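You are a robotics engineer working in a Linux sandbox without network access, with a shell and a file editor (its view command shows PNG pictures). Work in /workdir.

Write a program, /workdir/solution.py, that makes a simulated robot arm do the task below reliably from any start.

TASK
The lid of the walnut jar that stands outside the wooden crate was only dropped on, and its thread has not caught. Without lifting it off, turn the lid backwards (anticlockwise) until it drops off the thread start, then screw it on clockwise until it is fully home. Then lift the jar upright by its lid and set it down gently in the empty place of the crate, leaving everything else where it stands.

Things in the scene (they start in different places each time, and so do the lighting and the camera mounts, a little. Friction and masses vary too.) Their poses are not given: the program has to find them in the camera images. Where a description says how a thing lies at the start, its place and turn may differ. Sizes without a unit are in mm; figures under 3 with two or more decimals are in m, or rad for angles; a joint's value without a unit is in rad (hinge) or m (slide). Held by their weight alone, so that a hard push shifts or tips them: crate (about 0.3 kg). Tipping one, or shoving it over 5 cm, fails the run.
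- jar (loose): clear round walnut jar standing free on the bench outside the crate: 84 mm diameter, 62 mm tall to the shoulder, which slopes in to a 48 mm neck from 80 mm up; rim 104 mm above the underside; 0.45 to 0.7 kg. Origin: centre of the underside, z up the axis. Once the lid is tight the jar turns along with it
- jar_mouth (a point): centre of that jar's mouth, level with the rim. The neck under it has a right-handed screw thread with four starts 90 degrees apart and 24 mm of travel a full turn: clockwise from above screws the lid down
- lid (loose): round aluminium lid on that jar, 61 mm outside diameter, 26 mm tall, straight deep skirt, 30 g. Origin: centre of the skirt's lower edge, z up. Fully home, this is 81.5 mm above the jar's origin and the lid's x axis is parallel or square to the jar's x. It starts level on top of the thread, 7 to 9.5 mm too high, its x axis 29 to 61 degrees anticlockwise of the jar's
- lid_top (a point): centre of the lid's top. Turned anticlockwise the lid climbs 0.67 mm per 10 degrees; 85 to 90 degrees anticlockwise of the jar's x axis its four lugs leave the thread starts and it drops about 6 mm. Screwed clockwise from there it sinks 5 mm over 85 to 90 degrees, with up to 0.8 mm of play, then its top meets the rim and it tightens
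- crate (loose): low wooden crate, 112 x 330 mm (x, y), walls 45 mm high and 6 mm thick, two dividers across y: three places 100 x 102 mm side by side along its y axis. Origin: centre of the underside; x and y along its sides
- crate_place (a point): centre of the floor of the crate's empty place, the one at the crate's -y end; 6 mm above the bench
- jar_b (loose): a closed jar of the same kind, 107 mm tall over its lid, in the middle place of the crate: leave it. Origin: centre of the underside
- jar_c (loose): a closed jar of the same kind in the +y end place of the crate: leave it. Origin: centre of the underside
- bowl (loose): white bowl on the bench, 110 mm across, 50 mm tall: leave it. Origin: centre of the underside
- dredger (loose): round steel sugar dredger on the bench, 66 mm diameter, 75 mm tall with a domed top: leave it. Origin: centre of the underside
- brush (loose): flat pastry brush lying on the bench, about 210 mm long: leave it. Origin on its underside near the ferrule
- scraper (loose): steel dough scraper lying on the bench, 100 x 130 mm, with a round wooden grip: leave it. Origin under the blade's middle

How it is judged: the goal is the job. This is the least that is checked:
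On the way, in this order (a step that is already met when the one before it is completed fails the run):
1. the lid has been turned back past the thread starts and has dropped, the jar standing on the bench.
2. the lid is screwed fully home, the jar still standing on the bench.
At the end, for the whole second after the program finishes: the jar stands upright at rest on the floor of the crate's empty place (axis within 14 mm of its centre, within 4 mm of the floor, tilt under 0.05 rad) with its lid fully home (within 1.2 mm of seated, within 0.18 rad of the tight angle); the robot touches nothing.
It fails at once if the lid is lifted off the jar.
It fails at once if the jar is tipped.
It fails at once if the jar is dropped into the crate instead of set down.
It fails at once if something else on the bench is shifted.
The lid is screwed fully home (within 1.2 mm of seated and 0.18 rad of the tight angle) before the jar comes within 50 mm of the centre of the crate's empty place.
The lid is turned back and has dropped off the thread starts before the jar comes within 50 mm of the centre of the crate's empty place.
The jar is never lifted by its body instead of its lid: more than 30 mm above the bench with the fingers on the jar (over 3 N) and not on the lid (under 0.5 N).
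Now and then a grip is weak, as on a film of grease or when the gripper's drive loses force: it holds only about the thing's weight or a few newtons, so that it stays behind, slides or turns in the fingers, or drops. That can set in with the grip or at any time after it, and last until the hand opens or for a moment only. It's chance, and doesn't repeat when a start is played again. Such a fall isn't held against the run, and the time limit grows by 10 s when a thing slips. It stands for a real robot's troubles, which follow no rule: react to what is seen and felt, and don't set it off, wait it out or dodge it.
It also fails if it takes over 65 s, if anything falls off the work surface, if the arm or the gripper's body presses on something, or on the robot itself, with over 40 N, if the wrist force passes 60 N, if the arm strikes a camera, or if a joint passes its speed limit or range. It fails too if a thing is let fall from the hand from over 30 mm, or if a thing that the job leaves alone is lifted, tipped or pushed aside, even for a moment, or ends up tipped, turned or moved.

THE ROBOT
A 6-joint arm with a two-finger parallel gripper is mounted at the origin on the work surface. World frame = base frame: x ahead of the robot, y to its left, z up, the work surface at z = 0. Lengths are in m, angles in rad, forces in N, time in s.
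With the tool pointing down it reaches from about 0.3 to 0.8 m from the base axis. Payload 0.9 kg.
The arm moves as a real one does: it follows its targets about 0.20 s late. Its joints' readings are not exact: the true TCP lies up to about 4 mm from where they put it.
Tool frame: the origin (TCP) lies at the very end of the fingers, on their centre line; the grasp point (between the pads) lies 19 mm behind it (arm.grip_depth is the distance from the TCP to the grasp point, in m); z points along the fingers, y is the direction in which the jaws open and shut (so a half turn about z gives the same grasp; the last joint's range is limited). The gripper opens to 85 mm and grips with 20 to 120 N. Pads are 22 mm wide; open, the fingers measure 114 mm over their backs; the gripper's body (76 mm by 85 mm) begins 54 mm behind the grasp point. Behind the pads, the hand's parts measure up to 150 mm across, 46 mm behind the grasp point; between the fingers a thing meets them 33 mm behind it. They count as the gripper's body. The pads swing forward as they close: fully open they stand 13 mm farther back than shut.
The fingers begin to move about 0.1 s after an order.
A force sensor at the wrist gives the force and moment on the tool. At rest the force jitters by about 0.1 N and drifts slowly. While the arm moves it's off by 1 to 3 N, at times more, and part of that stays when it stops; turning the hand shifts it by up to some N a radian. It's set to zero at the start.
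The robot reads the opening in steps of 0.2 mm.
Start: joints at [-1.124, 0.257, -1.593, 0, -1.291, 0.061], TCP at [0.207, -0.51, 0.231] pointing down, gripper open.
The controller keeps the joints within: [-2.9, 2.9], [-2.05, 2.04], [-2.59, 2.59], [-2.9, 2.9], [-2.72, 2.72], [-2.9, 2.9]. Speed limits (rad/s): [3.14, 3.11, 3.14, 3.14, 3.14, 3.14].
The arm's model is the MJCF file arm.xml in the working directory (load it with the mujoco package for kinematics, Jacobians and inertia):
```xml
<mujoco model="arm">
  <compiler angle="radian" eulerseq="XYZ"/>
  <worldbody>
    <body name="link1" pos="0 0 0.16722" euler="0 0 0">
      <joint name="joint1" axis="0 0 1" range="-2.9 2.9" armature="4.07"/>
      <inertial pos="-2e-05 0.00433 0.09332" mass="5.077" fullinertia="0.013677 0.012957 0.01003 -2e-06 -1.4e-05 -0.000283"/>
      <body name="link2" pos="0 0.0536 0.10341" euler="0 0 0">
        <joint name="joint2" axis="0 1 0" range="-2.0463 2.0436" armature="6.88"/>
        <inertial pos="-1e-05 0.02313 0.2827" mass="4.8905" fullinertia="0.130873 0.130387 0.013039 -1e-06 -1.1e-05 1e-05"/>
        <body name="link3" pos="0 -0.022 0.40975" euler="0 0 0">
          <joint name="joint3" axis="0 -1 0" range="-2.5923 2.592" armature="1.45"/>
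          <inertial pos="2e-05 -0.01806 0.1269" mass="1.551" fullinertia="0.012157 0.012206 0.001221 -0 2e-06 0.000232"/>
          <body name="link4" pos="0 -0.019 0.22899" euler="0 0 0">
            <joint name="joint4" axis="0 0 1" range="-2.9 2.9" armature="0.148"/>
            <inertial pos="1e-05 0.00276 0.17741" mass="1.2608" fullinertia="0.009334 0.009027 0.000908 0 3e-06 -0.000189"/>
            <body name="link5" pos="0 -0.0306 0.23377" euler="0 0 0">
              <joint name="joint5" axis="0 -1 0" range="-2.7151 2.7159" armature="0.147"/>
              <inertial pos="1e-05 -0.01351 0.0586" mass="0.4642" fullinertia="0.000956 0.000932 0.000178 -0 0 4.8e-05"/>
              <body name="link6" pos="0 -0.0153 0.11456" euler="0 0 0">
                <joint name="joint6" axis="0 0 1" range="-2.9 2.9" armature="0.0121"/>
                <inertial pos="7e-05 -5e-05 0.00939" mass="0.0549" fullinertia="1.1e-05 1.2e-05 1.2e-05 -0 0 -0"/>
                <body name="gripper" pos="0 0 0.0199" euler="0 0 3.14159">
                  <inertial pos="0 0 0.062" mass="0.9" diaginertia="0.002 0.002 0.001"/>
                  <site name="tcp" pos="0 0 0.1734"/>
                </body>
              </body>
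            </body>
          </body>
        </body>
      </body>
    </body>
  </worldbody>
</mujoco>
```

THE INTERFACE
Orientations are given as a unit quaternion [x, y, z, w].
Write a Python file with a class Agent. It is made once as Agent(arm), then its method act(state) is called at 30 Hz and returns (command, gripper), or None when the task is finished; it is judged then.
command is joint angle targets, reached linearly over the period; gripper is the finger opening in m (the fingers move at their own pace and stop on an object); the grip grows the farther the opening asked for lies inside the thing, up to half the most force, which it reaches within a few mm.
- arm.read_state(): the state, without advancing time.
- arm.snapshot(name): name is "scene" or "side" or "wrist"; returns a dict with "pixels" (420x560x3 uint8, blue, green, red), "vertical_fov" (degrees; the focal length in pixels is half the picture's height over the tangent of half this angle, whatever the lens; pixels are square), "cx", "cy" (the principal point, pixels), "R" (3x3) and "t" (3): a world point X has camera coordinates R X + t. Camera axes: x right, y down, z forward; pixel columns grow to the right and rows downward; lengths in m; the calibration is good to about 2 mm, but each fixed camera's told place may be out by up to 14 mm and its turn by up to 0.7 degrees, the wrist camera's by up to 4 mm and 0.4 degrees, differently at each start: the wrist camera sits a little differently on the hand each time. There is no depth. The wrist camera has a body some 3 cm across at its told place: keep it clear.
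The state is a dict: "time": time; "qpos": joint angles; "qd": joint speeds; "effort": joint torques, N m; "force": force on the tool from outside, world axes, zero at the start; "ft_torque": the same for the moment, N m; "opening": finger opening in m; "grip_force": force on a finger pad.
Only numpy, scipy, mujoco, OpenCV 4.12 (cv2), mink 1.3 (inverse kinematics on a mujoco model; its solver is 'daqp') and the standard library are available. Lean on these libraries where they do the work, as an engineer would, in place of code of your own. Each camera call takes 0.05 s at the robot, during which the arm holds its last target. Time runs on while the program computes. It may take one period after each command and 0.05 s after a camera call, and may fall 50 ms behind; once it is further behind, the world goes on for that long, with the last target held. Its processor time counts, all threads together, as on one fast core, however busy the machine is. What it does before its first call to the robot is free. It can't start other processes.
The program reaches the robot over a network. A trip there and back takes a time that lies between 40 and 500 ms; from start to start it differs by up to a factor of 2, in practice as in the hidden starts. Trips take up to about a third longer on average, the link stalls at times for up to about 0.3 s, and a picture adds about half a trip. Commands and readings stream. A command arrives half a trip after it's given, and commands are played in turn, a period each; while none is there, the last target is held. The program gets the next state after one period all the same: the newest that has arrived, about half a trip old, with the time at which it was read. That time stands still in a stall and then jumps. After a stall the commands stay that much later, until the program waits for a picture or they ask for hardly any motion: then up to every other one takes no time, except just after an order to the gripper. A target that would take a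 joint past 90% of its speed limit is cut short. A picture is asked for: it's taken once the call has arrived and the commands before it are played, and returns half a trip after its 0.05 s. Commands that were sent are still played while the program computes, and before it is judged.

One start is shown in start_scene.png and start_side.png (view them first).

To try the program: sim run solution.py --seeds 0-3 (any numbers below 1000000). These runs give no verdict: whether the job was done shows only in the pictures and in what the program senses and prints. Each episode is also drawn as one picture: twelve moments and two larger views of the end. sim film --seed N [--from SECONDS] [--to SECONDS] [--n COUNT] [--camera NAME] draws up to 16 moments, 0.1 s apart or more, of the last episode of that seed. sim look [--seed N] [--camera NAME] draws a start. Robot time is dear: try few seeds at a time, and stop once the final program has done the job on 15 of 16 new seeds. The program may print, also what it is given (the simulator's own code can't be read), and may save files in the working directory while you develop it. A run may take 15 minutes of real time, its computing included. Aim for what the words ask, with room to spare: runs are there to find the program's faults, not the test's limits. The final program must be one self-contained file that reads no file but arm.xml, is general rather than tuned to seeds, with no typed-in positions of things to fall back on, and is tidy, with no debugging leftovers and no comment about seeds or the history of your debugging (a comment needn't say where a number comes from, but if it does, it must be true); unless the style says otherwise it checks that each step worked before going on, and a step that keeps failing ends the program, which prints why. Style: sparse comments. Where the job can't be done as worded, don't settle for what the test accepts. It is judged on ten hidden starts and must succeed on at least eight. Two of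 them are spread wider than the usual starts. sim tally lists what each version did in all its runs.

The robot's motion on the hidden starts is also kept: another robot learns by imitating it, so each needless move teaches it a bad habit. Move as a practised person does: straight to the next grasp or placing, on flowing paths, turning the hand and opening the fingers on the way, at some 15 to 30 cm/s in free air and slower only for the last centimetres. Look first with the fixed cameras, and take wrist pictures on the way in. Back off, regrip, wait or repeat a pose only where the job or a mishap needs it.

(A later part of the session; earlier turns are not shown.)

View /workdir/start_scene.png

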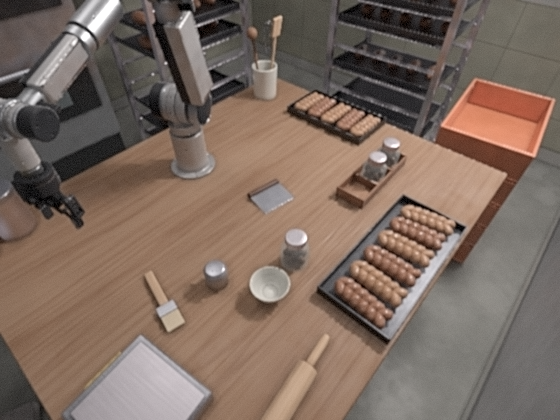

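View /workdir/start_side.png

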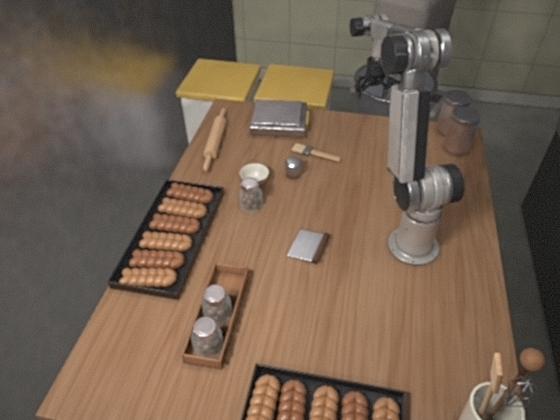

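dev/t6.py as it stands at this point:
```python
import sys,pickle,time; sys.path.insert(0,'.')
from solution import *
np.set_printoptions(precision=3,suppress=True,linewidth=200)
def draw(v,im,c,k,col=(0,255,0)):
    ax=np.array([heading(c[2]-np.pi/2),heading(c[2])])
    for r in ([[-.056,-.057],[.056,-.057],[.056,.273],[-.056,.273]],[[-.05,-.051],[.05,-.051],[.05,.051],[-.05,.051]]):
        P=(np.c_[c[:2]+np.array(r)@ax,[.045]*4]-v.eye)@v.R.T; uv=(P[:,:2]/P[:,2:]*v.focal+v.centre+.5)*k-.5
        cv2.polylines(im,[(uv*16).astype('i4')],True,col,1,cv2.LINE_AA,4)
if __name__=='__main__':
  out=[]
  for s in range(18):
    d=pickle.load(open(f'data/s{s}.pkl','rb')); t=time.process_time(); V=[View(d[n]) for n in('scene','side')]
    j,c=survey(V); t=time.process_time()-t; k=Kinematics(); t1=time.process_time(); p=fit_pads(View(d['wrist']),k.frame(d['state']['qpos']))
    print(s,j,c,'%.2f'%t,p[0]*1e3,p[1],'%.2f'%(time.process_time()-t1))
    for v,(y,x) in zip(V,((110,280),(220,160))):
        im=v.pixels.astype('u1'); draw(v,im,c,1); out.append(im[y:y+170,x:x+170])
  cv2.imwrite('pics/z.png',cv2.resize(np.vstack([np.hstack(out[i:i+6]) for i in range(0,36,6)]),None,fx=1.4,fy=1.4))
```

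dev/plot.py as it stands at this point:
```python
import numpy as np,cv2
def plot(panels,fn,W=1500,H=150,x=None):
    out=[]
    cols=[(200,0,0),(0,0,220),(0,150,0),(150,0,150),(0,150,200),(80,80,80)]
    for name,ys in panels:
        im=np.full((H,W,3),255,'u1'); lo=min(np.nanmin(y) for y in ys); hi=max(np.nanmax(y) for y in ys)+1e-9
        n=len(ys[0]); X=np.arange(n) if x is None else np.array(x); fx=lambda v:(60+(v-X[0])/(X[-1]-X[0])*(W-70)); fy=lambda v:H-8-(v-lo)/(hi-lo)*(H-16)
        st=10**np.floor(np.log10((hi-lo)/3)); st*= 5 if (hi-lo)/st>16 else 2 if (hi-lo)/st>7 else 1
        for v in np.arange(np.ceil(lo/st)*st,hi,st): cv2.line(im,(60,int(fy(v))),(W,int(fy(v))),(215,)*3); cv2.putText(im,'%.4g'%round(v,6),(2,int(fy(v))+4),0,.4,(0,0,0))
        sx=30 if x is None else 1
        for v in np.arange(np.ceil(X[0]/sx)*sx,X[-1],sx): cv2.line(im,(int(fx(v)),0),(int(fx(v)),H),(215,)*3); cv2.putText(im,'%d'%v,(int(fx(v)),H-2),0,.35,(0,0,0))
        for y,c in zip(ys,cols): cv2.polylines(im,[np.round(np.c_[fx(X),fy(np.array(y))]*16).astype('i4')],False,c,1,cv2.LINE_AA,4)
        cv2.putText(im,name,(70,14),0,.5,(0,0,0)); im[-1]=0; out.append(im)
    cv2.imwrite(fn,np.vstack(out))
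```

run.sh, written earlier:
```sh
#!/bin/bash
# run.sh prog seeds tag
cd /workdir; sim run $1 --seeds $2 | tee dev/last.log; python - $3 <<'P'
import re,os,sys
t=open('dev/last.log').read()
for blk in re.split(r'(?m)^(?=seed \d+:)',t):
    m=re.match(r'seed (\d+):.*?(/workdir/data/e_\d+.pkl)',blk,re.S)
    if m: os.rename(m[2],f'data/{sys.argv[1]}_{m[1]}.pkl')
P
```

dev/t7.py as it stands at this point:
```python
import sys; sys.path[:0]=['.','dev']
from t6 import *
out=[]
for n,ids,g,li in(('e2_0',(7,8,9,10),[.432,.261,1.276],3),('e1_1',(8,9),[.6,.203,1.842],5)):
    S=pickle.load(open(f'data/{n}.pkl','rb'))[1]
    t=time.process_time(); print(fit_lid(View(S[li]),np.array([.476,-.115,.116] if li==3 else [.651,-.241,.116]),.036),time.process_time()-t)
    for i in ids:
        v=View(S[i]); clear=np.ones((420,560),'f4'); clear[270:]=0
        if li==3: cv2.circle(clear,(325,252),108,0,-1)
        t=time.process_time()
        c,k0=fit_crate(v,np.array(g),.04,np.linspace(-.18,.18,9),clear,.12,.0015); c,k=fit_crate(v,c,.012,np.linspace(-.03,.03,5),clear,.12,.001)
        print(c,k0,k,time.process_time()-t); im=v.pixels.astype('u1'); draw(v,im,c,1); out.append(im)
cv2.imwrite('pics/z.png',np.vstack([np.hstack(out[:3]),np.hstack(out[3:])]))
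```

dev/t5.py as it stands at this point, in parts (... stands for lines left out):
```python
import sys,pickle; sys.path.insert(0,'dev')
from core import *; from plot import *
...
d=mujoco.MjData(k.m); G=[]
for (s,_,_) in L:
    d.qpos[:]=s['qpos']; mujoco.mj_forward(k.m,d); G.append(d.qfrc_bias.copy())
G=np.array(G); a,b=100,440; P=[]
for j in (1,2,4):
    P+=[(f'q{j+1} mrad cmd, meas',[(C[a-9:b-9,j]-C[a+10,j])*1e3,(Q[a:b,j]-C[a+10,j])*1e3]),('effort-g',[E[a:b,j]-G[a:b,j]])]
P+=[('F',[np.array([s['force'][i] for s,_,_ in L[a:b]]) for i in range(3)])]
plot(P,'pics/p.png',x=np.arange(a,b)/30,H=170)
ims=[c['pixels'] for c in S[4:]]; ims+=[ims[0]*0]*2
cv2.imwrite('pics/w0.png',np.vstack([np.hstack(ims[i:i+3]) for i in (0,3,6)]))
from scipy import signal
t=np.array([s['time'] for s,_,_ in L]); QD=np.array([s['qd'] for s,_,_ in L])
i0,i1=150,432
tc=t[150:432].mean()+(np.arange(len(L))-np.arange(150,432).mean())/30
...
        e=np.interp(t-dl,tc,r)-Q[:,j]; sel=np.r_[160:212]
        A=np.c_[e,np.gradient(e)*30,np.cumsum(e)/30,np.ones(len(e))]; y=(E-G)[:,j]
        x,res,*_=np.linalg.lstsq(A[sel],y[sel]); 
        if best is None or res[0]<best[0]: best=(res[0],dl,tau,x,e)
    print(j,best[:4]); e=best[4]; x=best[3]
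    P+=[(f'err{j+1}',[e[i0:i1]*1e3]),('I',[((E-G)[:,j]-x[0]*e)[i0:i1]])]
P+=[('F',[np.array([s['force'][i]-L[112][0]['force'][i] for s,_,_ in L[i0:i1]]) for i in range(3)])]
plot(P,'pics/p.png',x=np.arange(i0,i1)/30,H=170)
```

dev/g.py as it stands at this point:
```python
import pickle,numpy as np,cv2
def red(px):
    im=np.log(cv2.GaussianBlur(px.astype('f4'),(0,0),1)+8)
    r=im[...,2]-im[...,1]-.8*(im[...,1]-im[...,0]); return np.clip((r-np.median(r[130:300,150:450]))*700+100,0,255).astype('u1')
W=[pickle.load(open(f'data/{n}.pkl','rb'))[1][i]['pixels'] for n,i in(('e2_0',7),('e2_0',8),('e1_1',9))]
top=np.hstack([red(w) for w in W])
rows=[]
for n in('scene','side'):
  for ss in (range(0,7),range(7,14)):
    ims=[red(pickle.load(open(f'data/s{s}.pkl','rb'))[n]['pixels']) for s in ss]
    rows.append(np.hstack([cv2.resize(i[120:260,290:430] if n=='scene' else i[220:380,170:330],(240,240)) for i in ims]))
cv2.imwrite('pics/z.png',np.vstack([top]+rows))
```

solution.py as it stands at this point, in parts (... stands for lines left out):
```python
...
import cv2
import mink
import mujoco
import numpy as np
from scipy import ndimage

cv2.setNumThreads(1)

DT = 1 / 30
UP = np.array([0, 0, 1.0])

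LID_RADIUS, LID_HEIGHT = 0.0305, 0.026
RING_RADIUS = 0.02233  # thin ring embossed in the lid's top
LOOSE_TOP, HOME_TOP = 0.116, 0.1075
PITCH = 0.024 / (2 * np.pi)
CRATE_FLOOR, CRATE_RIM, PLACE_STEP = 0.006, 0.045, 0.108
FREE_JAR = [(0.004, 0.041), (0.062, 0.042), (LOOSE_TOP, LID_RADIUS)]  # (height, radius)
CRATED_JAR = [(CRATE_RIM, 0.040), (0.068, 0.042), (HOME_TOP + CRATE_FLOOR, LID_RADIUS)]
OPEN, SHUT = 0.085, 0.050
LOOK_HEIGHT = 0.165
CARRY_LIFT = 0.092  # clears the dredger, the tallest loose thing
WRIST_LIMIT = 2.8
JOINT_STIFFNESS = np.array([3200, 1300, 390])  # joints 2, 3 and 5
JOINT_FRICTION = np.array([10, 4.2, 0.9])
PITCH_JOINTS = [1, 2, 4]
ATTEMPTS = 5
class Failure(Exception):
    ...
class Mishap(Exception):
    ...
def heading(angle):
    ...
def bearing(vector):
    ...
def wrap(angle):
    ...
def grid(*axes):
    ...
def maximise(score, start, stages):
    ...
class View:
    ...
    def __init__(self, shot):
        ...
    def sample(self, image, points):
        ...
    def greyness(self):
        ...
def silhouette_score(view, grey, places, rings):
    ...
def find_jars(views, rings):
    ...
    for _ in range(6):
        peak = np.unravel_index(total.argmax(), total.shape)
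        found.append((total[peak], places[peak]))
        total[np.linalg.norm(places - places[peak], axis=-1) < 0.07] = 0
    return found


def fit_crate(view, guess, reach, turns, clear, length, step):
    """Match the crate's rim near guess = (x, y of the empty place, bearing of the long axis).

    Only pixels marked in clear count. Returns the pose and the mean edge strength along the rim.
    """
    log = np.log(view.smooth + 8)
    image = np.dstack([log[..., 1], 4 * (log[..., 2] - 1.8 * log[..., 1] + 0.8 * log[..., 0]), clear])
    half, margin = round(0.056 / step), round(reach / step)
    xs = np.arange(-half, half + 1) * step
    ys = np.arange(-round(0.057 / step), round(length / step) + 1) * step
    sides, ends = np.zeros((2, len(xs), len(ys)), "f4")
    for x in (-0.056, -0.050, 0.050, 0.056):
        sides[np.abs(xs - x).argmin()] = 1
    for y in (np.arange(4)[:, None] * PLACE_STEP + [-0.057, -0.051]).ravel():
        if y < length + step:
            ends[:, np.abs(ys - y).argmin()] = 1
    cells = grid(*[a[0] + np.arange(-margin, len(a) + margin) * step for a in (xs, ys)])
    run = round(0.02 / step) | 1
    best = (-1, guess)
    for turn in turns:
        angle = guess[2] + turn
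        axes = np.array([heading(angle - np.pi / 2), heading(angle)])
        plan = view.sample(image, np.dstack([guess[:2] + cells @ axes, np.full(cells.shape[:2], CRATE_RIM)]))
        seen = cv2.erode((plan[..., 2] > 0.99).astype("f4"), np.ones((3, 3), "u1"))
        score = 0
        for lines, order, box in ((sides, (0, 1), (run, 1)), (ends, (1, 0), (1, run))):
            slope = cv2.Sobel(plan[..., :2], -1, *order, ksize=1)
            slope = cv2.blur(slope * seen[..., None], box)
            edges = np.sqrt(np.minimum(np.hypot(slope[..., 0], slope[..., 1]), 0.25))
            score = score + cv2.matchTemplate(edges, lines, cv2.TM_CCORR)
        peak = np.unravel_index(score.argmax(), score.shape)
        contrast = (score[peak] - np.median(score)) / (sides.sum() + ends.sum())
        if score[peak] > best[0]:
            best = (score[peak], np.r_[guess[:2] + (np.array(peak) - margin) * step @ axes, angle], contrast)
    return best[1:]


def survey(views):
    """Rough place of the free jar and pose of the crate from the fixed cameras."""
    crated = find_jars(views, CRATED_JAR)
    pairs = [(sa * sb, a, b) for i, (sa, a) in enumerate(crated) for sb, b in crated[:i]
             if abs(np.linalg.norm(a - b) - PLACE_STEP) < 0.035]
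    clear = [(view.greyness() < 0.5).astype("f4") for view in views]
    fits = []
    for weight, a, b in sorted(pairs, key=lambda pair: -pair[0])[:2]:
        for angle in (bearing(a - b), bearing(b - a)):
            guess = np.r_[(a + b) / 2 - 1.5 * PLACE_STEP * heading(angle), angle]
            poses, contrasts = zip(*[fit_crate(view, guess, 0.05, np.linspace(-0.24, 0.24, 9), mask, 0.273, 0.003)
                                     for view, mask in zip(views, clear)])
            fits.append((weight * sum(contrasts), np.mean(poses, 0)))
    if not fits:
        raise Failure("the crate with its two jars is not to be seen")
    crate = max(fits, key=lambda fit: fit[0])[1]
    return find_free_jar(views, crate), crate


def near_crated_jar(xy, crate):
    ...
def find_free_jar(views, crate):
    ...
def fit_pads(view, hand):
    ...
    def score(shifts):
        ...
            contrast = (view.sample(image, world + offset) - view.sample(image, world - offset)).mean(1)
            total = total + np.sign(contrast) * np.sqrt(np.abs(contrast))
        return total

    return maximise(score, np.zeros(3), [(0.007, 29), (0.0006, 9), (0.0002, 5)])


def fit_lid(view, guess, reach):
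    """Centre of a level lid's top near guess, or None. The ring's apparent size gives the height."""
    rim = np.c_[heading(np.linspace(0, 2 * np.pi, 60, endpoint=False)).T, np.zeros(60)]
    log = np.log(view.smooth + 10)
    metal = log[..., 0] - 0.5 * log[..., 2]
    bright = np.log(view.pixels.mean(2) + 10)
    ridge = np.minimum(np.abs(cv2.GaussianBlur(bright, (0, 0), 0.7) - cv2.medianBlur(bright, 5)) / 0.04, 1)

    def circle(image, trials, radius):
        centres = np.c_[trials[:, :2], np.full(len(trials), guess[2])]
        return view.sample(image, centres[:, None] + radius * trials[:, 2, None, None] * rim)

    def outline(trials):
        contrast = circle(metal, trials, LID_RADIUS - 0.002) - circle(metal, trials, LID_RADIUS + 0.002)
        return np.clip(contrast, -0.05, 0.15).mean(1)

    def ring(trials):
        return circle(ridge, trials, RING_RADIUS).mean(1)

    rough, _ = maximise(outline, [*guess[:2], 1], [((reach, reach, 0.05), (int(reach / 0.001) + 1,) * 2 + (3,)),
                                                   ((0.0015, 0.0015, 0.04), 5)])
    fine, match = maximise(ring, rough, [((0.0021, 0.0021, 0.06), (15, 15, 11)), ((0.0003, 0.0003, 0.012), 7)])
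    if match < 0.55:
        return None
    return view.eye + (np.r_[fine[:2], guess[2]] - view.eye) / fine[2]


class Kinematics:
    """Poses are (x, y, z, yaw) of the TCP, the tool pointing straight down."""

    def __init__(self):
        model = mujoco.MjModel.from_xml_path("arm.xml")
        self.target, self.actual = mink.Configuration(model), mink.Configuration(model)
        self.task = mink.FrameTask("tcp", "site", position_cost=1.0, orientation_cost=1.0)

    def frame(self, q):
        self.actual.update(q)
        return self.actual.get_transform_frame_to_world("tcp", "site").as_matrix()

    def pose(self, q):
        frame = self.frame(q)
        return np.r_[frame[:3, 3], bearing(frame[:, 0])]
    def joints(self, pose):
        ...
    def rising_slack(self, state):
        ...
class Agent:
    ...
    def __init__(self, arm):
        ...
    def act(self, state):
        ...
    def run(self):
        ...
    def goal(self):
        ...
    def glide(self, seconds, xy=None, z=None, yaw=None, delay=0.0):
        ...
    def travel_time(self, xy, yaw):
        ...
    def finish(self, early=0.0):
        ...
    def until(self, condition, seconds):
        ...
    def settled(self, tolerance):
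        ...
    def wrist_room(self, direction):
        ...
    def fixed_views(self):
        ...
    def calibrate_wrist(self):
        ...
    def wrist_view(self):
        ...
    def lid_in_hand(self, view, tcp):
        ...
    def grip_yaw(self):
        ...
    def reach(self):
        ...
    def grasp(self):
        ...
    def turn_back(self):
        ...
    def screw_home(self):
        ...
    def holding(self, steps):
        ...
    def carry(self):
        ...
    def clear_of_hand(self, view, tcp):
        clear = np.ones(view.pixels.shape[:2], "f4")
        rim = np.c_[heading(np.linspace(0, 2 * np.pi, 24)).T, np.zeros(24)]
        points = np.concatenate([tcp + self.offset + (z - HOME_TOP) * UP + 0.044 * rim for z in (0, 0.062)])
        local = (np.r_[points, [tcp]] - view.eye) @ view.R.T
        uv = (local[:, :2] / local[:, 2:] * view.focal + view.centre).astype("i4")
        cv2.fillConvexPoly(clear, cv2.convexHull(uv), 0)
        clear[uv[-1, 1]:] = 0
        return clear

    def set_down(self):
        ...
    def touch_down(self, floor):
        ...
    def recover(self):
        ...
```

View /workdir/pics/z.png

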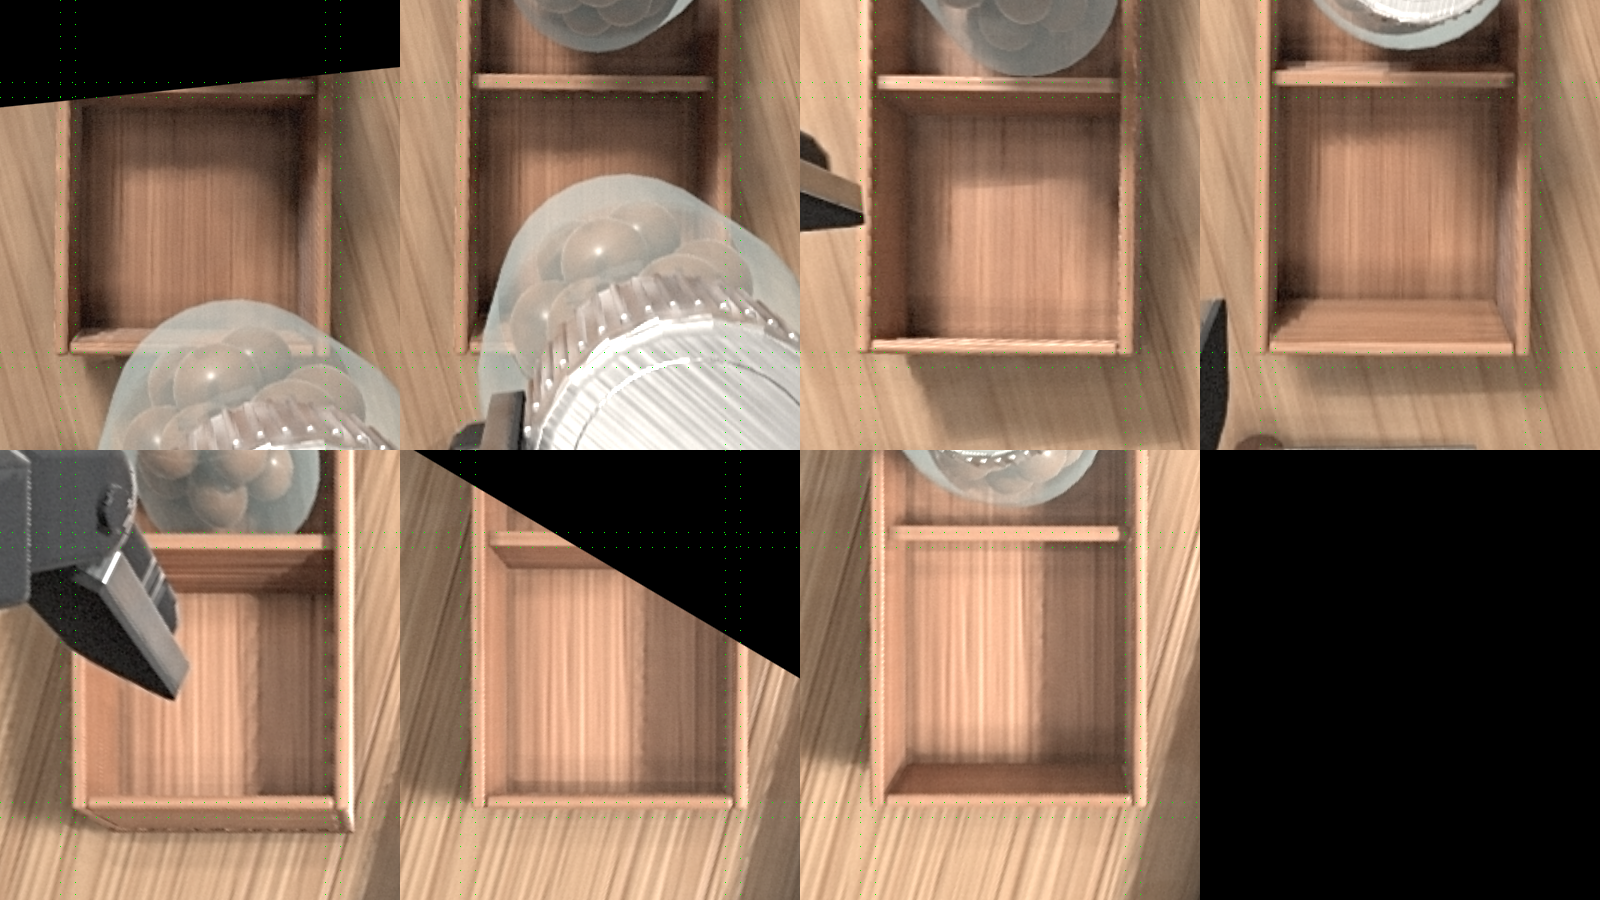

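```bash
cd /workdir; python - <<'E'
s=open('solution.py').read()
a=s.index("def fit_crate"); b=s.index("def survey")
s=s[:a]+'''def rim_templates(xs, ys):
    """Weights along the rim's side and end lines for: any edge, a brighter wall top, a redder inside."""
    sides, ends = np.zeros((2, len(xs), len(ys), 3), "f4")
    for sign in (-1, 1):
        sides[np.abs(xs - sign * 0.056).argmin()] = 1, 0, -sign
        sides[np.abs(xs - sign * 0.050).argmin()] = 1, sign, 0
    lines = [(-0.057, 0, 1), (-0.051, -1, 0), (0.0495, 1, 0), (0.0555, -1, 0),
             (0.160, 1, 0), (0.166, -1, 0), (0.267, 1, 0), (0.273, 0, -1)]
    for y, brighter, redder in lines:
        if y < ys[-1] + 0.001:
            ends[:, np.abs(ys - y).argmin()] = 1, brighter, redder
    return sides, ends


def fit_crate(view, guess, reach, turns, clear, length, step):
    """Match the crate's rim near guess = (x, y of the empty place, bearing of the long axis).

    Only pixels marked in clear count. Returns the pose and the strength of the match.
    """
    log = np.log(view.smooth + 8)
    image = np.dstack([log[..., 1], 4 * (log[..., 2] - 1.8 * log[..., 1] + 0.8 * log[..., 0]), clear])
    xs = np.arange(-round(0.056 / step), round(0.056 / step) + 1) * step
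    ys = np.arange(-round(0.057 / step), round(length / step) + 1) * step
    margin, run = round(reach / step), round(0.02 / step) | 1
    cells = grid(*[a[0] + np.arange(-margin, len(a) + margin) * step for a in (xs, ys)])
    templates = rim_templates(xs, ys)
    fits = []
    for angle in guess[2] + turns:
        axes = np.array([heading(angle - np.pi / 2), heading(angle)])
        plan = view.sample(image, np.dstack([guess[:2] + cells @ axes, np.full(cells.shape[:2], CRATE_RIM)]))
        seen = cv2.erode((plan[..., 2] > 0.99).astype("f4"), np.ones((3, 3), "u1"))
        score = 0
        for template, order, box in zip(templates, ((0, 1), (1, 0)), ((run, 1), (1, run))):
            slope = cv2.blur(cv2.Sobel(plan[..., :2], -1, *order, ksize=1) * seen[..., None], box)
            strength = np.tanh(np.hypot(slope[..., 0], slope[..., 1]) / 0.12) - 0.25 * seen
            score = score + cv2.matchTemplate(np.dstack([strength, np.tanh(slope / 0.12)]), template, cv2.TM_CCORR)
        peak = np.array(np.unravel_index(score.argmax(), score.shape))
        fits.append((np.r_[guess[:2] + (peak - margin) * step @ axes, angle], score.max() * step))
    return max(fits, key=lambda fit: fit[1])


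'''+s[b:]
s=s.replace('clear = np.ones(view.pixels.shape[:2], "f4")','clear = cv2.erode((view.greyness() < 0.5).astype("f4"), np.ones((5, 5), "u1"))')
open('solution.py','w').write(s)
s=open('dev/t7.py').read()
s=s.replace("clear=np.ones((420,560),'f4')",'clear=cv2.erode((v.greyness() < 0.5).astype("f4"), np.ones((5, 5), "u1"))')
open('dev/t7.py','w').write(s)
E
python dev/t6.py; python dev/t7.py; dev/run.sh dev/wrapd.py 0-2 a
cat > dev/pl.py <<'E'
import sys,pickle; sys.path.insert(0,'dev')
from plot import *
P=[]
for f in sys.argv[1:]:
    L,S,F,M=pickle.load(open(f'data/{f}.pkl','rb'))
    a=[m[1] for m in M if m[0]=='turn_back'][0]-15; b=([m[1] for m in M if m[0]=='carry']+[len(L)-12])[0]+12; b=min(b,a+260)
    l=L[a:b]; l+= [l[-1]]*(260-len(l)); T=np.array([x[1] for x in l]); Q=np.array([x[3] for x in l]); Fo=np.array([x[0]['force'] for x in l]); Mo=np.array([x[0]['ft_torque'] for x in l])
    y=np.degrees(Q[:,3]-Q[15,3])
    P+=[(f+' z cmd,meas,helix; dx dy',[(T[:,2]-Q[15,2])*1e3,(Q[:,2]-Q[15,2])*1e3,y/15,(Q[:,0]-T[:,0])*1e3,(Q[:,1]-T[:,1])*1e3]),('Fz, Mz*50, Fx, Fy',[Fo[:,2]-Fo[5,2],(Mo[:,2]-Mo[5,2])*50,Fo[:,0]-Fo[5,0],Fo[:,1]-Fo[5,1]])]
plot(P,'pics/p.png',H=min(230,1400//len(P)))
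E
python dev/pl.py a_0 a_1 a_2
```

View /workdir/pics/p.png

```text
0 [ 0.476 -0.115] [0.448 0.244 1.276] 0.69 [-3.5  1.8 -1.5] 3.1268663 0.11
1 [ 0.651 -0.241] [0.606 0.202 1.842] 0.57 [-2.95 -2.15 -1.1 ] 3.3357139 0.11
2 [ 0.595 -0.248] [0.567 0.189 1.336] 0.59 [-4.05  1.15 -0.4 ] 3.2123308 0.10
3 [ 0.574 -0.304] [0.529 0.132 1.616] 0.56 [-1.    0.65 -2.3 ] 3.405986 0.10
4 [ 0.637 -0.178] [0.483 0.298 1.348] 0.37 [-0.5   0.65  2.65] 2.9647996 0.10
5 [ 0.427 -0.136] [0.558 0.192 1.49 ] 0.56 [1.75 1.65 0.8 ] 3.2995467 0.10
6 [ 0.56  -0.178] [0.469 0.112 1.511] 0.37 [-1.5   1.85 -3.35] 3.7786956 0.10
7 [ 0.518 -0.22 ] [0.566 0.219 1.396] 0.55 [-1.25 -0.6  -1.6 ] 3.3721855 0.10
8 [ 0.609 -0.409] [0.589 0.243 1.729] 0.37 [-2.35 -0.8  -1.45] 3.2960734 0.10
9 [ 0.546 -0.073] [0.501 0.086 1.771] 0.55 [-1.2   2.2  -1.75] 3.0337534 0.10
10 [ 0.434 -0.129] [0.569 0.181 1.334] 0.36 [-3.65 -2.    1.3 ] 3.3515222 0.10
11 [ 0.644 -0.08 ] [0.482 0.063 1.309] 0.54 [-4.35  1.75  0.45] 3.4814415 0.11
12 [ 0.56  -0.206] [0.572 0.244 1.386] 0.57 [ 0.1   0.35 -3.1 ] 3.3894203 0.10
13 [ 0.539 -0.164] [0.52  0.195 1.396] 0.55 [-1.25  2.65 -2.55] 3.1167042 0.10
14 [ 0.434 -0.185] [0.567 0.198 1.805] 0.54 [-3.    1.55 -1.1 ] 2.861198 0.10
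15 [ 0.567 -0.164] [0.518 0.084 1.268] 0.54 [-0.65 -3.   -3.  ] 3.0540106 0.10
16 [ 0.546 -0.241] [0.574 0.208 1.486] 0.54 [-3.35  0.   -2.65] 2.7842317 0.10
17 [ 0.364 -0.304] [0.547 0.162 1.508] 0.37 [ 1.    0.   -3.35] 3.7177613 0.10
[ 0.489 -0.135  0.116] 0.06859466099999989
[0.44  0.245 1.276] 0.84318936 0.8321107 0.1744102289999998
[0.441 0.246 1.276] 1.1908231 1.1492561 0.13192142899999992
[0.45  0.274 1.276] 0.78035504 0.71153355 0.12970831400000016
[0.437 0.247 1.291] 0.8123635 0.7735432 0.130682387
[ 0.642 -0.228  0.113] 0.0465703340000001
[0.592 0.228 1.857] 0.6497065 0.6403102 0.13160847899999983
[0.591 0.224 1.842] 1.0925391 1.0619483 0.13556996700000012
seed 0: ran (17.47 s, 0.55 s of it while the program computed)
  peaks (forces smoothed over 0.04 s; joint_speed as a share of its limit): {'wrist_N': 19.94, 'joint_speed': 0.35}
  printed:
    Done: the closed jar stands in the crate.
    reach@0/0.0 grasp@67/3.2 turn_back@115/5.0 screw_home@178/7.3 carry@265/10.2 set_down@337/12.8
    {'loose_top': np.float64(0.114), 'home_top': np.float64(0.1058), 'hold': np.float64(0.0312), 'offset': array([ 0.0002, -0.0005,  0.0314]), 'crate': array([0.4408, 0.2494, 1.2761])}
    /workdir/data/e_218791605469.pkl
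seed 1: ran (30.03 s, 0.38 s of it while the program computed)
  peaks (forces smoothed over 0.04 s; joint_speed as a share of its limit): {'wrist_N': 14.78, 'joint_speed': 0.35}
  printed:
    At 7.5 s the fingers slid down the lid.
    At 12.6 s the lid slid in the fingers.
    Done: the closed jar stands in the crate.
    reach@0/0.0 grasp@72/3.2 turn_back@120/5.0 recover@195/7.5 reach@214/8.2 grasp@236/8.9 turn_back@284/10.7 recover@342/12.6 reach@361/13.4 grasp@386/14.3 turn_back@435/16.1 screw_home@533/19.5 carry@614/22.2 set_down@682/24.7
    {'loose_top': np.float64(0.1124), 'home_top': np.float64(0.1056), 'hold': np.float64(0.0311), 'offset': array([-0.0011, -0.0012,  0.0282]), 'crate': array([0.5945, 0.2252, 1.8417])}
    /workdir/data/e_218855707181.pkl
seed 2: ran (49.5 s, 0.45 s of it while the program computed)
  peaks (forces smoothed over 0.04 s; joint_speed as a share of its limit): {'wrist_N': 20.88, 'joint_speed': 0.46}
  printed:
    At 7.7 s the lid slid in the fingers.
    At 14.9 s the lid slid in the fingers.
    At 22.5 s the lid slid in the fingers.
    At 30.1 s the lid slid in the fingers.
    At 47.0 s the jar was not seen standing in its place.
    Stopped: no success in 5 grips.
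    reach@0/0.0 grasp@66/3.1 turn_back@117/5.0 recover@201/7.7 reach@219/8.6 grasp@257/9.8 turn_back@306/11.7 recover@402/14.9 reach@420/15.7 grasp@466/17.2 turn_back@517/19.2 recover@615/22.5 reach@633/23.3 grasp@680/24.9 turn_back@735/26.9 recover@832/30.1 reach@855/31.2 grasp@901/32.7 turn_back@950/34.7 screw_home@1045/38.2 carry@1127/41.0 set_down@1197/43.5 recover@1302/47.0 reach@1311/47.7
    {'loose_top': np.float64(0.1124), 'home_top': np.float64(0.1053), 'hold': np.float64(0.0312), 'offset': array([-0.0004, -0.0008,  0.0305]), 'crate': array([0.5686, 0.1624, 1.3511])}
    /workdir/data/e_218862464552.pkl
seed 0 drawn, picture: /workdir/pics/film_24_0.png
seed 1 drawn, picture: /workdir/pics/film_24_1.png
seed 2 drawn, picture: /workdir/pics/film_24_2.png
3 run
```

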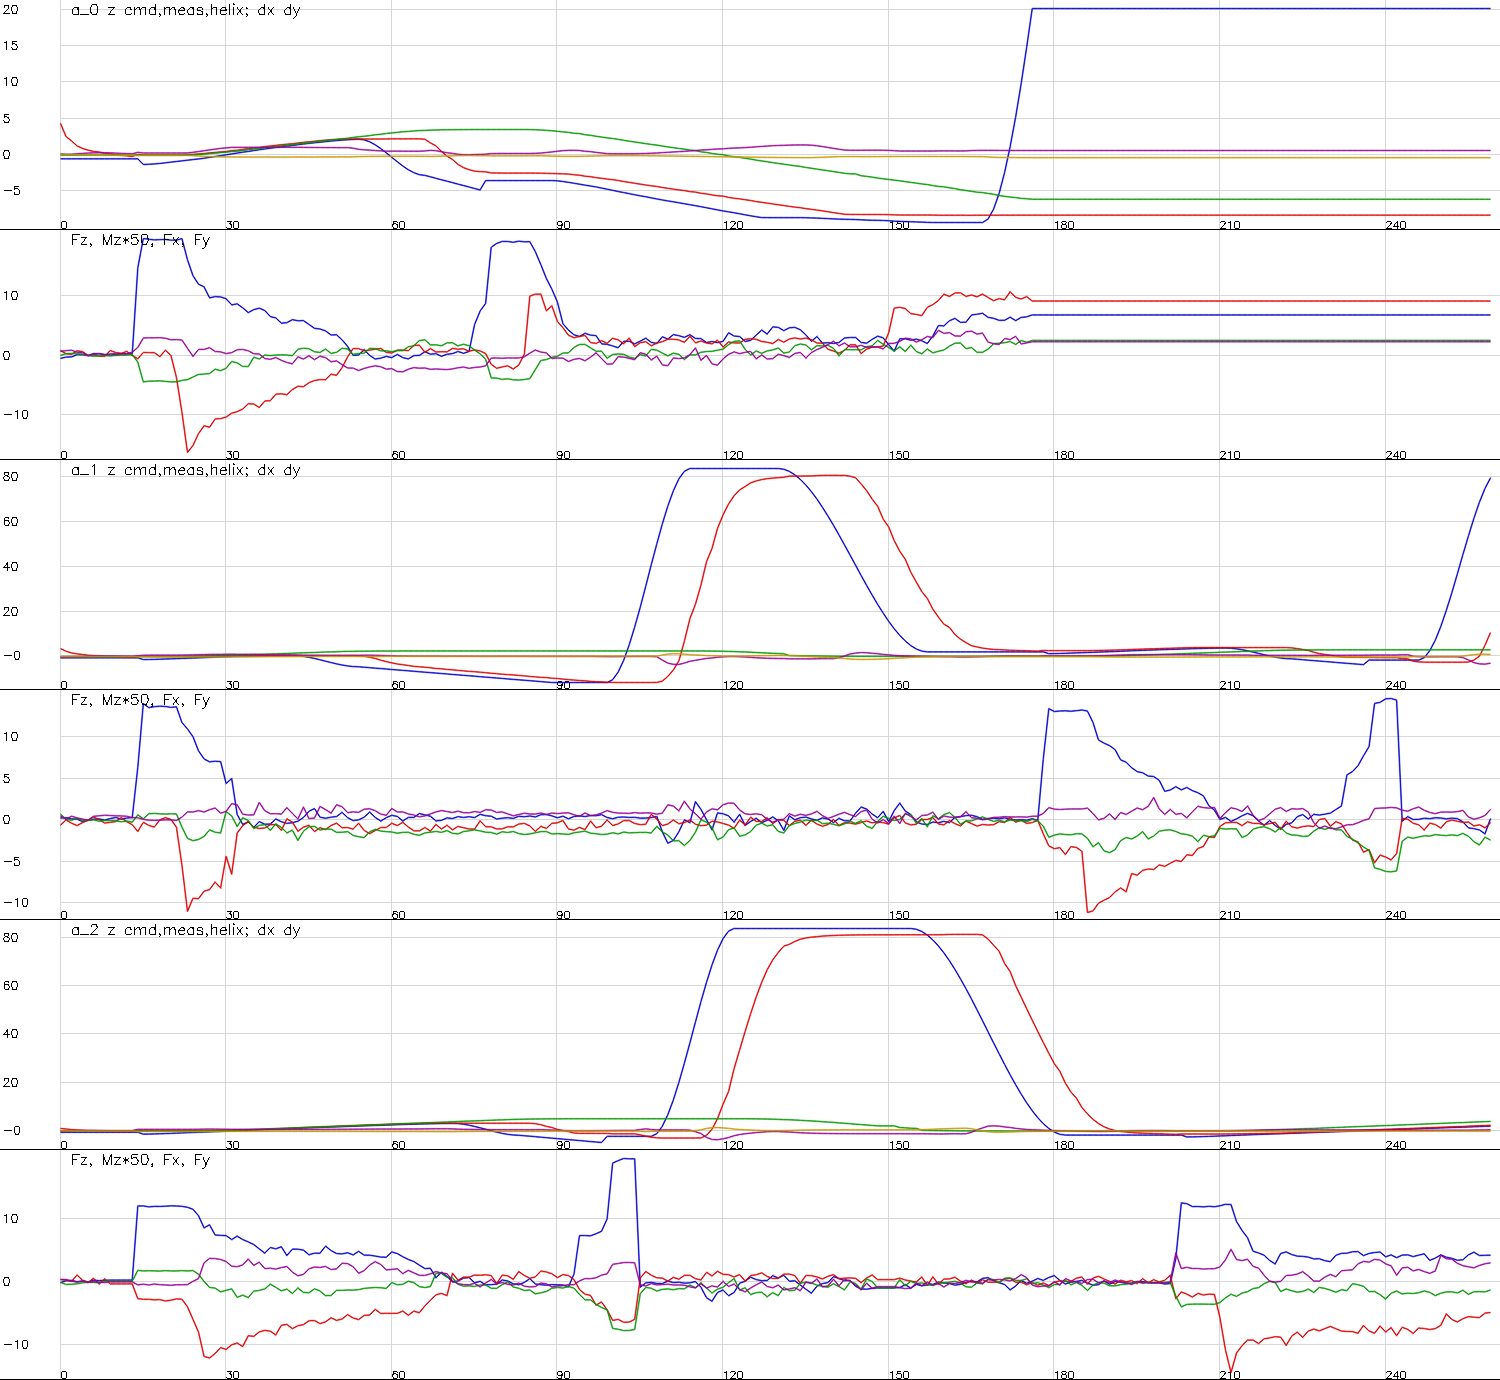

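```bash
cd /workdir; cat > dev/fits.py <<'E'
import sys; sys.path[:0]=['.','dev']
from t6 import *
np.set_printoptions(precision=1,suppress=True,linewidth=200)
out=[]; what=sys.argv[1]
for f in sys.argv[2:]:
    L,S,F,M=pickle.load(open(f'data/{f}.pkl','rb'))
    for name,i,eye,args,r in F:
        v=View(S[i]); v.eye=eye; im=S[i]['pixels'].copy()
        if name=='fit_lid' and what=='lid':
            print(f,S[i]['i'],'guess',args[0]*1e3,None if r is None else (r-args[0])*1e3)
            c=args[0] if r is None else r
            P=(c+RING_RADIUS*np.c_[heading(np.linspace(0,6.28,25)).T,np.zeros(25)]-eye)@v.R.T; uv=P[:,:2]/P[:,2:]*v.focal+v.centre
            m=uv[:-1].mean(0).astype(int); im=cv2.resize(cv2.getRectSubPix(im,(201,201),tuple(map(float,m))),None,fx=2,fy=2,interpolation=cv2.INTER_CUBIC)
            for u in uv: cv2.circle(im,tuple(np.round((u-m+100.5)*2-.5).astype(int)),1,(0,0,255) if r is None else (0,255,0),-1)
            cv2.putText(im,f'{f} {S[i]["i"]}',(5,20),0,.6,(255,255,0)); out.append(im)
        if name=='fit_crate' and what=='crate' and i>2 and args[1]<.02:
            print(f,r[0]*1e3,'%.2f'%r[1]); draw(v,im,r[0],1); cv2.putText(im,f,(5,20),0,.6,(255,255,0)); out.append(im[:300,60:480])
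out=out[:16]; out+=[out[0]*0]*(-len(out)%4)
cv2.imwrite('pics/z.png',np.vstack([np.hstack(out[i:i+4]) for i in range(0,len(out),4)]))
E
python dev/fits.py crate a_0 a_1 a_2; cp pics/z.png pics/z2.png; python dev/fits.py lid a_2 a_1 a_0
```

View /workdir/pics/z.png

View /workdir/pics/z2.png

```text
a_0 [ 440.8  249.4 1276.1] 0.95
a_1 [ 594.5  225.2 1841.7] 0.70
a_2 [ 568.6  162.4 1351.1] 0.85
a_2 66 guess [ 595. -248.  116.] [-5.8 -7.7 -3.6]
a_2 201 guess [ 589.3 -255.8  111.3] [ 0.6 -2.6 -2.5]
a_2 257 guess [ 589.2 -255.7  112.4] [ 0.2 -0.8 -1.2]
a_2 402 guess [ 589.6 -256.9  111.2] [ 2.3 -1.7 -2.5]
a_2 466 guess [ 589.4 -256.5  111.2] [-0.1 -0.9  0. ]
a_2 615 guess [ 589.6 -257.6  111.5] [ 1.8 -2.4 -6.9]
a_2 680 guess [ 589.3 -257.4  111.2] [ 0.2 -0.5  0. ]
a_2 832 guess [ 589.9 -258.2  111.3] [ 2.2 -3.1 -7.9]
a_2 901 guess [ 589.5 -257.9  111.2] [ 0.4 -0.7  0.4]
a_2 1044 guess [ 590.3 -259.   111.4] [ 0.2 -0.4  0.2]
a_2 1195 guess [574.1  61.2 199.5] [-0.4 -0.8 -0.7]
a_2 1302 guess [568.6 162.4 111.3] [-0.4 -3.2 -5.6]
a_2 1319 guess [568.6 162.4 111.3] [ 1.4 -1.7 -5.1]
a_1 72 guess [ 651. -241.  116.] [-5.4 12.2 -3.6]
a_1 236 guess [ 645.6 -228.8  112.4] [0.  1.  2.6]
a_1 342 guess [ 646.3 -228.   112. ] [ 0.  -1.1 -2. ]
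a_1 386 guess [ 645.6 -227.8  115.1] [ 0.6 -0.3 -3.5]
a_1 532 guess [ 647.2 -228.3  111.7] [ 0.6 -0.5 -0.7]
a_1 680 guess [618.6  73.8 199.6] [-1.1 -1.2 -3. ]
a_1 794 guess [594.5 225.2 111.6] [1.4 1.8 0.3]
a_0 67 guess [ 476. -115.  116.] [ 15.  -16.4  -2. ]
a_0 177 guess [ 491.2 -131.5  111.7] [ 0.3 -0.2  0.2]
a_0 335 guess [461.  125.1 199.9] [ 0.2 -0.5  0.2]
a_0 431 guess [440.8 249.4 111.8] [-0.2  0.6 -0.3]
```

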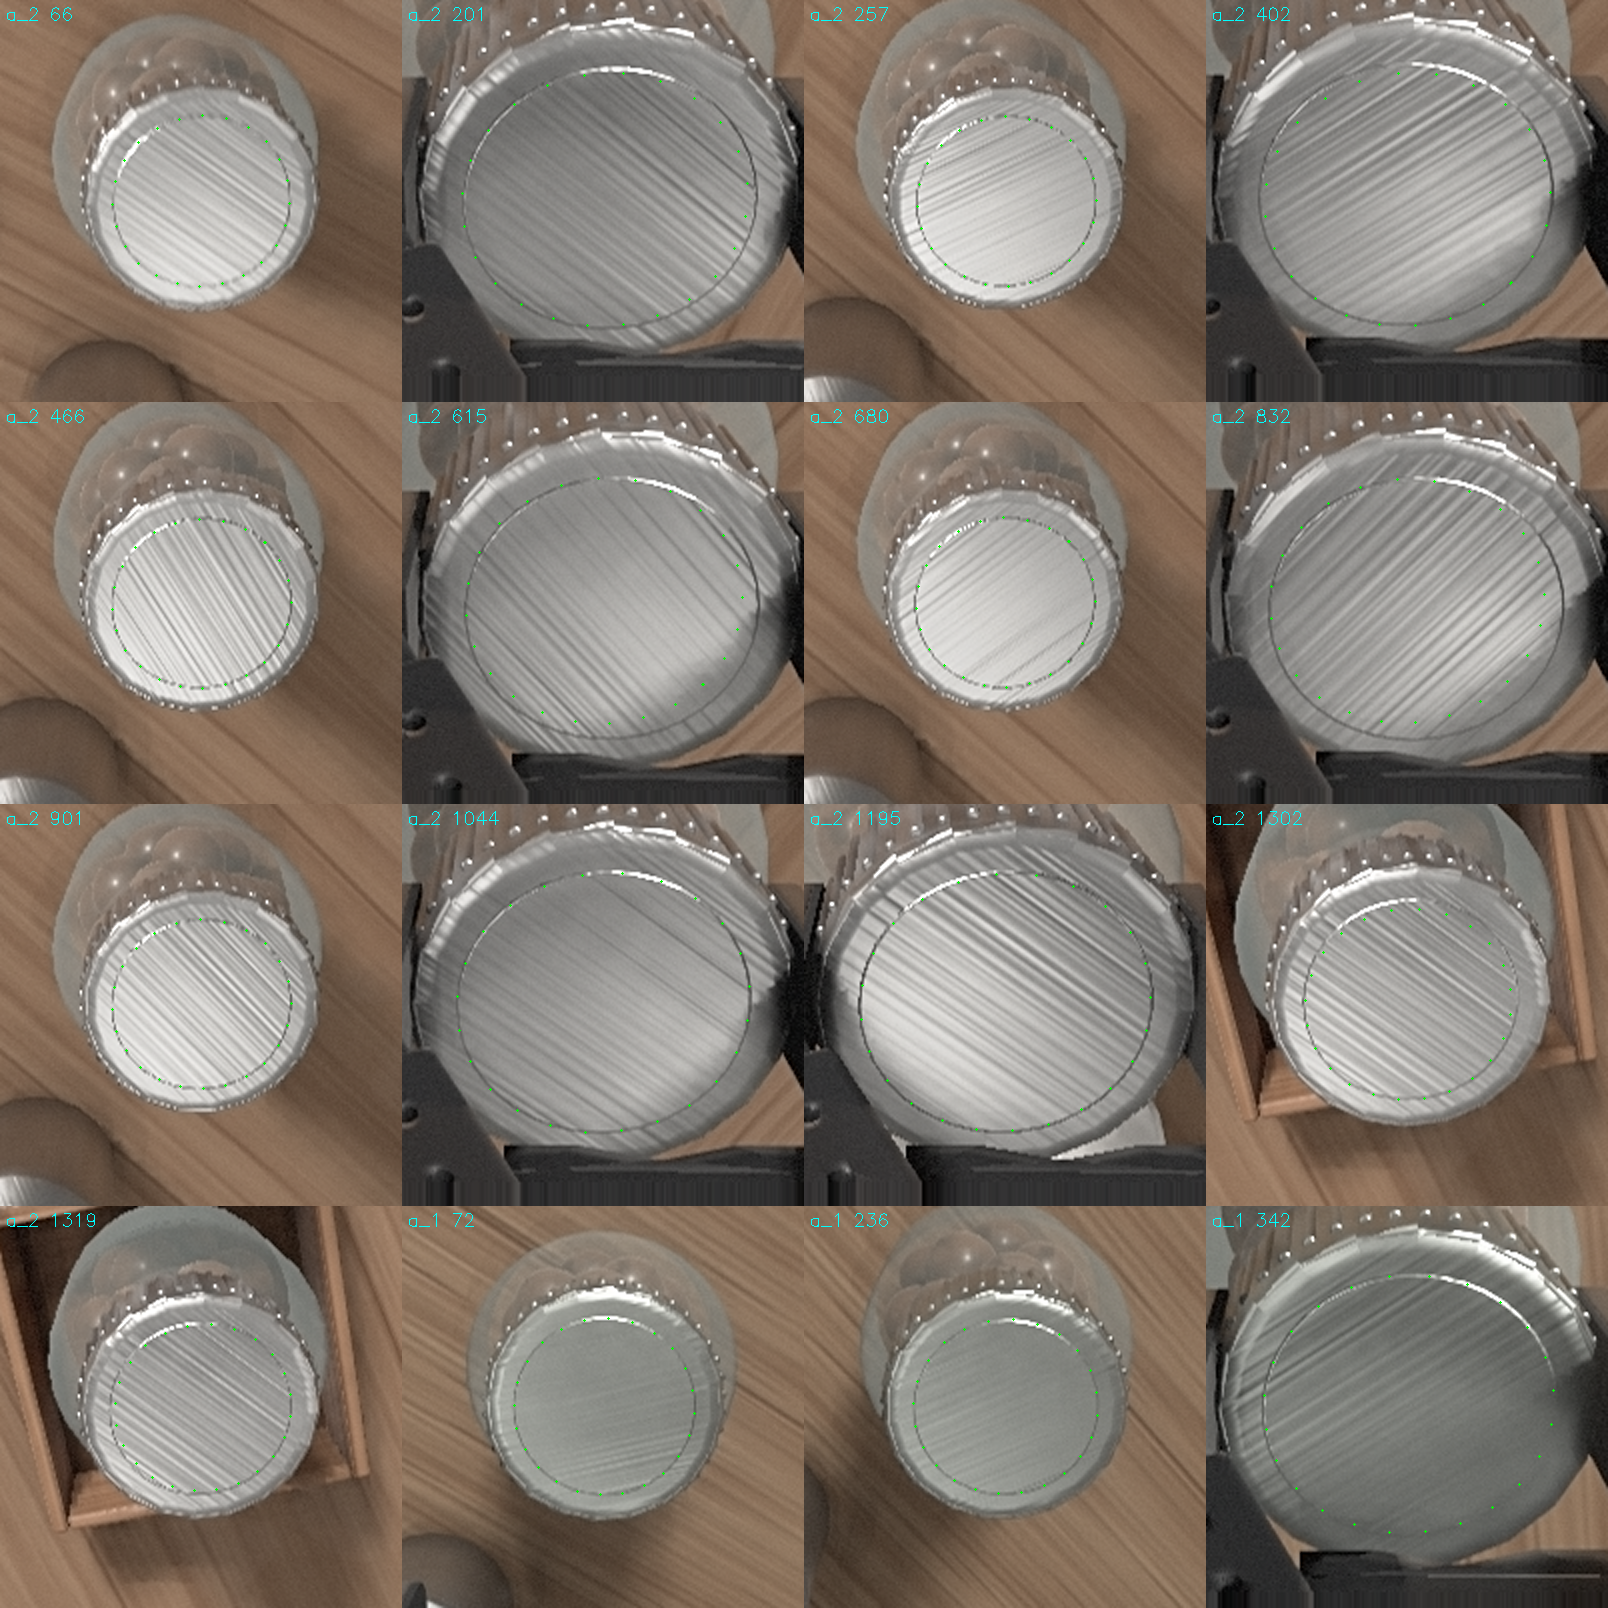

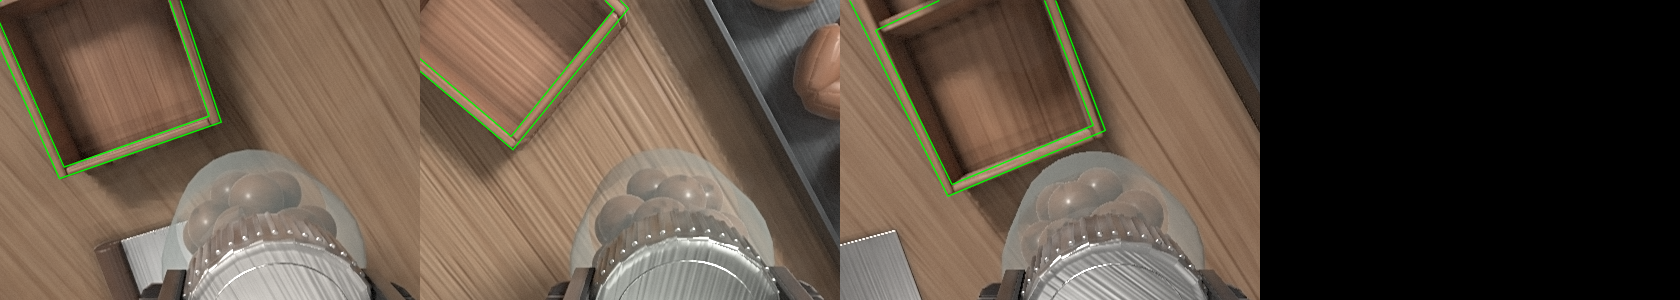

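```bash
cd /workdir; python - <<'E'
s=open('solution.py').read()
a=s.index("def fit_lid"); b=s.index("class Kinematics")
s=s[:a]+'''def fit_lid(view, guess, reach):
    """Centre of a level lid's top near guess, or None. The ring's apparent size gives the height."""
    log = np.log(view.smooth + 10)
    metal = log[..., 0] - 0.5 * log[..., 2]
    bright = np.log(view.pixels.mean(2) + 10)
    groove = np.clip((cv2.medianBlur(bright, 5) - cv2.GaussianBlur(bright, (0, 0), 0.6)) / 0.05, -1, 1)

    def circle(image, trials, radius):
        centres = np.c_[trials[:, :2], np.full(len(trials), guess[2])]
        return view.sample(image, centres[:, None] + radius * trials[:, 2, None, None] * CIRCLE)

    def outline(trials):
        contrast = circle(metal, trials, LID_RADIUS - 0.002) - circle(metal, trials, LID_RADIUS + 0.002)
        return np.clip(contrast, -0.05, 0.15).mean(1)

    def ring(trials):
        return circle(groove, trials, RING_RADIUS).mean(1)

    count = round(reach / 0.0012) | 1
    rough, _ = maximise(outline, [*guess[:2], 1], [((reach, reach, 0), (count, count, 1))])
    step = 0.00025
    cells = grid(*[np.arange(-128, 129) * step] * 2)
    plan = view.sample(groove, np.dstack([rough[:2] + cells, np.full(cells.shape[:2], guess[2])]))
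    radii = np.linalg.norm(cells[26:-26, 26:-26], axis=-1)
    peaks = []
    for scale in np.arange(0.88, 1.09, 0.008):
        template = np.maximum(1 - np.abs(radii - scale * RING_RADIUS) / step, 0).astype("f4")
        _, value, _, (column, row) = cv2.minMaxLoc(cv2.matchTemplate(plan, template / template.sum(), cv2.TM_CCORR))
        peaks.append((value, *(rough[:2] + (np.array([row, column]) - 26) * step), scale))
    fine, match = maximise(ring, max(peaks)[1:], [((0.0003, 0.0003, 0.009), 7)])
    view.match = match
    if match < 0.3:
        return None
    return view.eye + (np.r_[fine[:2], guess[2]] - view.eye) / fine[2]


'''+s[b:]
s=s.replace("UP = np.array([0, 0, 1.0])\n","UP = np.array([0, 0, 1.0])\nCIRCLE = np.array([[np.cos(a), np.sin(a), 0] for a in np.linspace(0, 2 * np.pi, 90, endpoint=False)])\n")
open('solution.py','w').write(s)
E
cat > dev/refit.py <<'E'
import sys; sys.path[:0]=['.','dev']
from t6 import *
np.set_printoptions(precision=1,suppress=True,linewidth=200)
for f in sys.argv[1:]:
    L,S,F,M=pickle.load(open(f'data/{f}.pkl','rb'))
    for name,i,eye,args,r in F:
        if name=='fit_lid':
            v=View(S[i]); v.eye=eye; t=time.process_time(); n=fit_lid(v,*args); t=time.process_time()-t; m=getattr(v,'match',0)
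            w=fit_lid(v,args[0]+[.07,.07,0],.01)
            print(f,S[i]['i'],args[0]*1e3,None if n is None else (n-args[0])*1e3,'match %.2f  off %.2f  %.3fs'%(m,getattr(v,'match',0),t))
E
python dev/refit.py a_0 a_1 a_2
```

```text
a_0 67 [ 476. -115.  116.] [ 15.2 -16.4  -1.6] match 0.66  off 0.04  0.089s
a_0 177 [ 491.2 -131.5  111.7] [ 0.3 -0.1  0.3] match 0.74  off 0.06  0.078s
a_0 335 [461.  125.1 199.9] [ 0.1 -0.5  0. ] match 0.68  off 0.06  0.076s
a_0 431 [440.8 249.4 111.8] [-0.2  1.6  1.3] match 0.68  off 0.12  0.079s
a_1 72 [ 651. -241.  116.] [-5.  12.4 -2.6] match 0.53  off 0.05  0.085s
a_1 236 [ 645.6 -228.8  112.4] [0.2 1.  3. ] match 0.53  off 0.13  0.093s
a_1 342 [ 646.3 -228.   112. ] [0.4 0.9 1.1] match 0.32  off 0.09  0.081s
a_1 386 [ 645.6 -227.8  115.1] [1.7 1.2 0. ] match 0.49  off 0.14  0.122s
a_1 532 [ 647.2 -228.3  111.7] [-0.4  0.8  1.2] match 0.41  off 0.14  0.107s
a_1 680 [618.6  73.8 199.6] [0.9 0.4 1.4] match 0.48  off 0.12  0.108s
a_1 794 [594.5 225.2 111.6] [1.6 2.1 0.8] match 0.39  off 0.18  0.105s
a_2 66 [ 595. -248.  116.] [-6.  -7.9 -3.8] match 0.54  off 0.08  0.091s
a_2 201 [ 589.3 -255.8  111.3] [-0.1 -0.2  0.9] match 0.61  off 0.04  0.098s
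a_2 257 [ 589.2 -255.7  112.4] [ 0.2 -0.3 -1. ] match 0.70  off 0.05  0.095s
a_2 402 [ 589.6 -256.9  111.2] [-0.3  0.2  0.9] match 0.59  off 0.07  0.084s
a_2 466 [ 589.4 -256.5  111.2] [ 0.  -0.7  0. ] match 0.67  off 0.05  0.089s
a_2 615 [ 589.6 -257.6  111.5] [-0.2  0.2  0.6] match 0.60  off 0.10  0.080s
a_2 680 [ 589.3 -257.4  111.2] [ 0.1 -0.3  0.6] match 0.74  off 0.08  0.097s
a_2 832 [ 589.9 -258.2  111.3] [-0.4  0.3  1.2] match 0.65  off 0.10  0.081s
a_2 901 [ 589.5 -257.9  111.2] [ 0.1 -0.9 -0.6] match 0.64  off 0.04  0.088s
a_2 1044 [ 590.3 -259.   111.4] [-0.4  0.5  1.2] match 0.54  off 0.06  0.076s
a_2 1195 [574.1  61.2 199.5] [-0.1 -0.8 -0.3] match 0.69  off 0.12  0.078s
a_2 1302 [568.6 162.4 111.3] [1.2 0.5 0.8] match 0.55  off 0.21  0.082s
a_2 1319 [568.6 162.4 111.3] [1.2 0.7 1. ] match 0.51  off 0.18  0.090s
```

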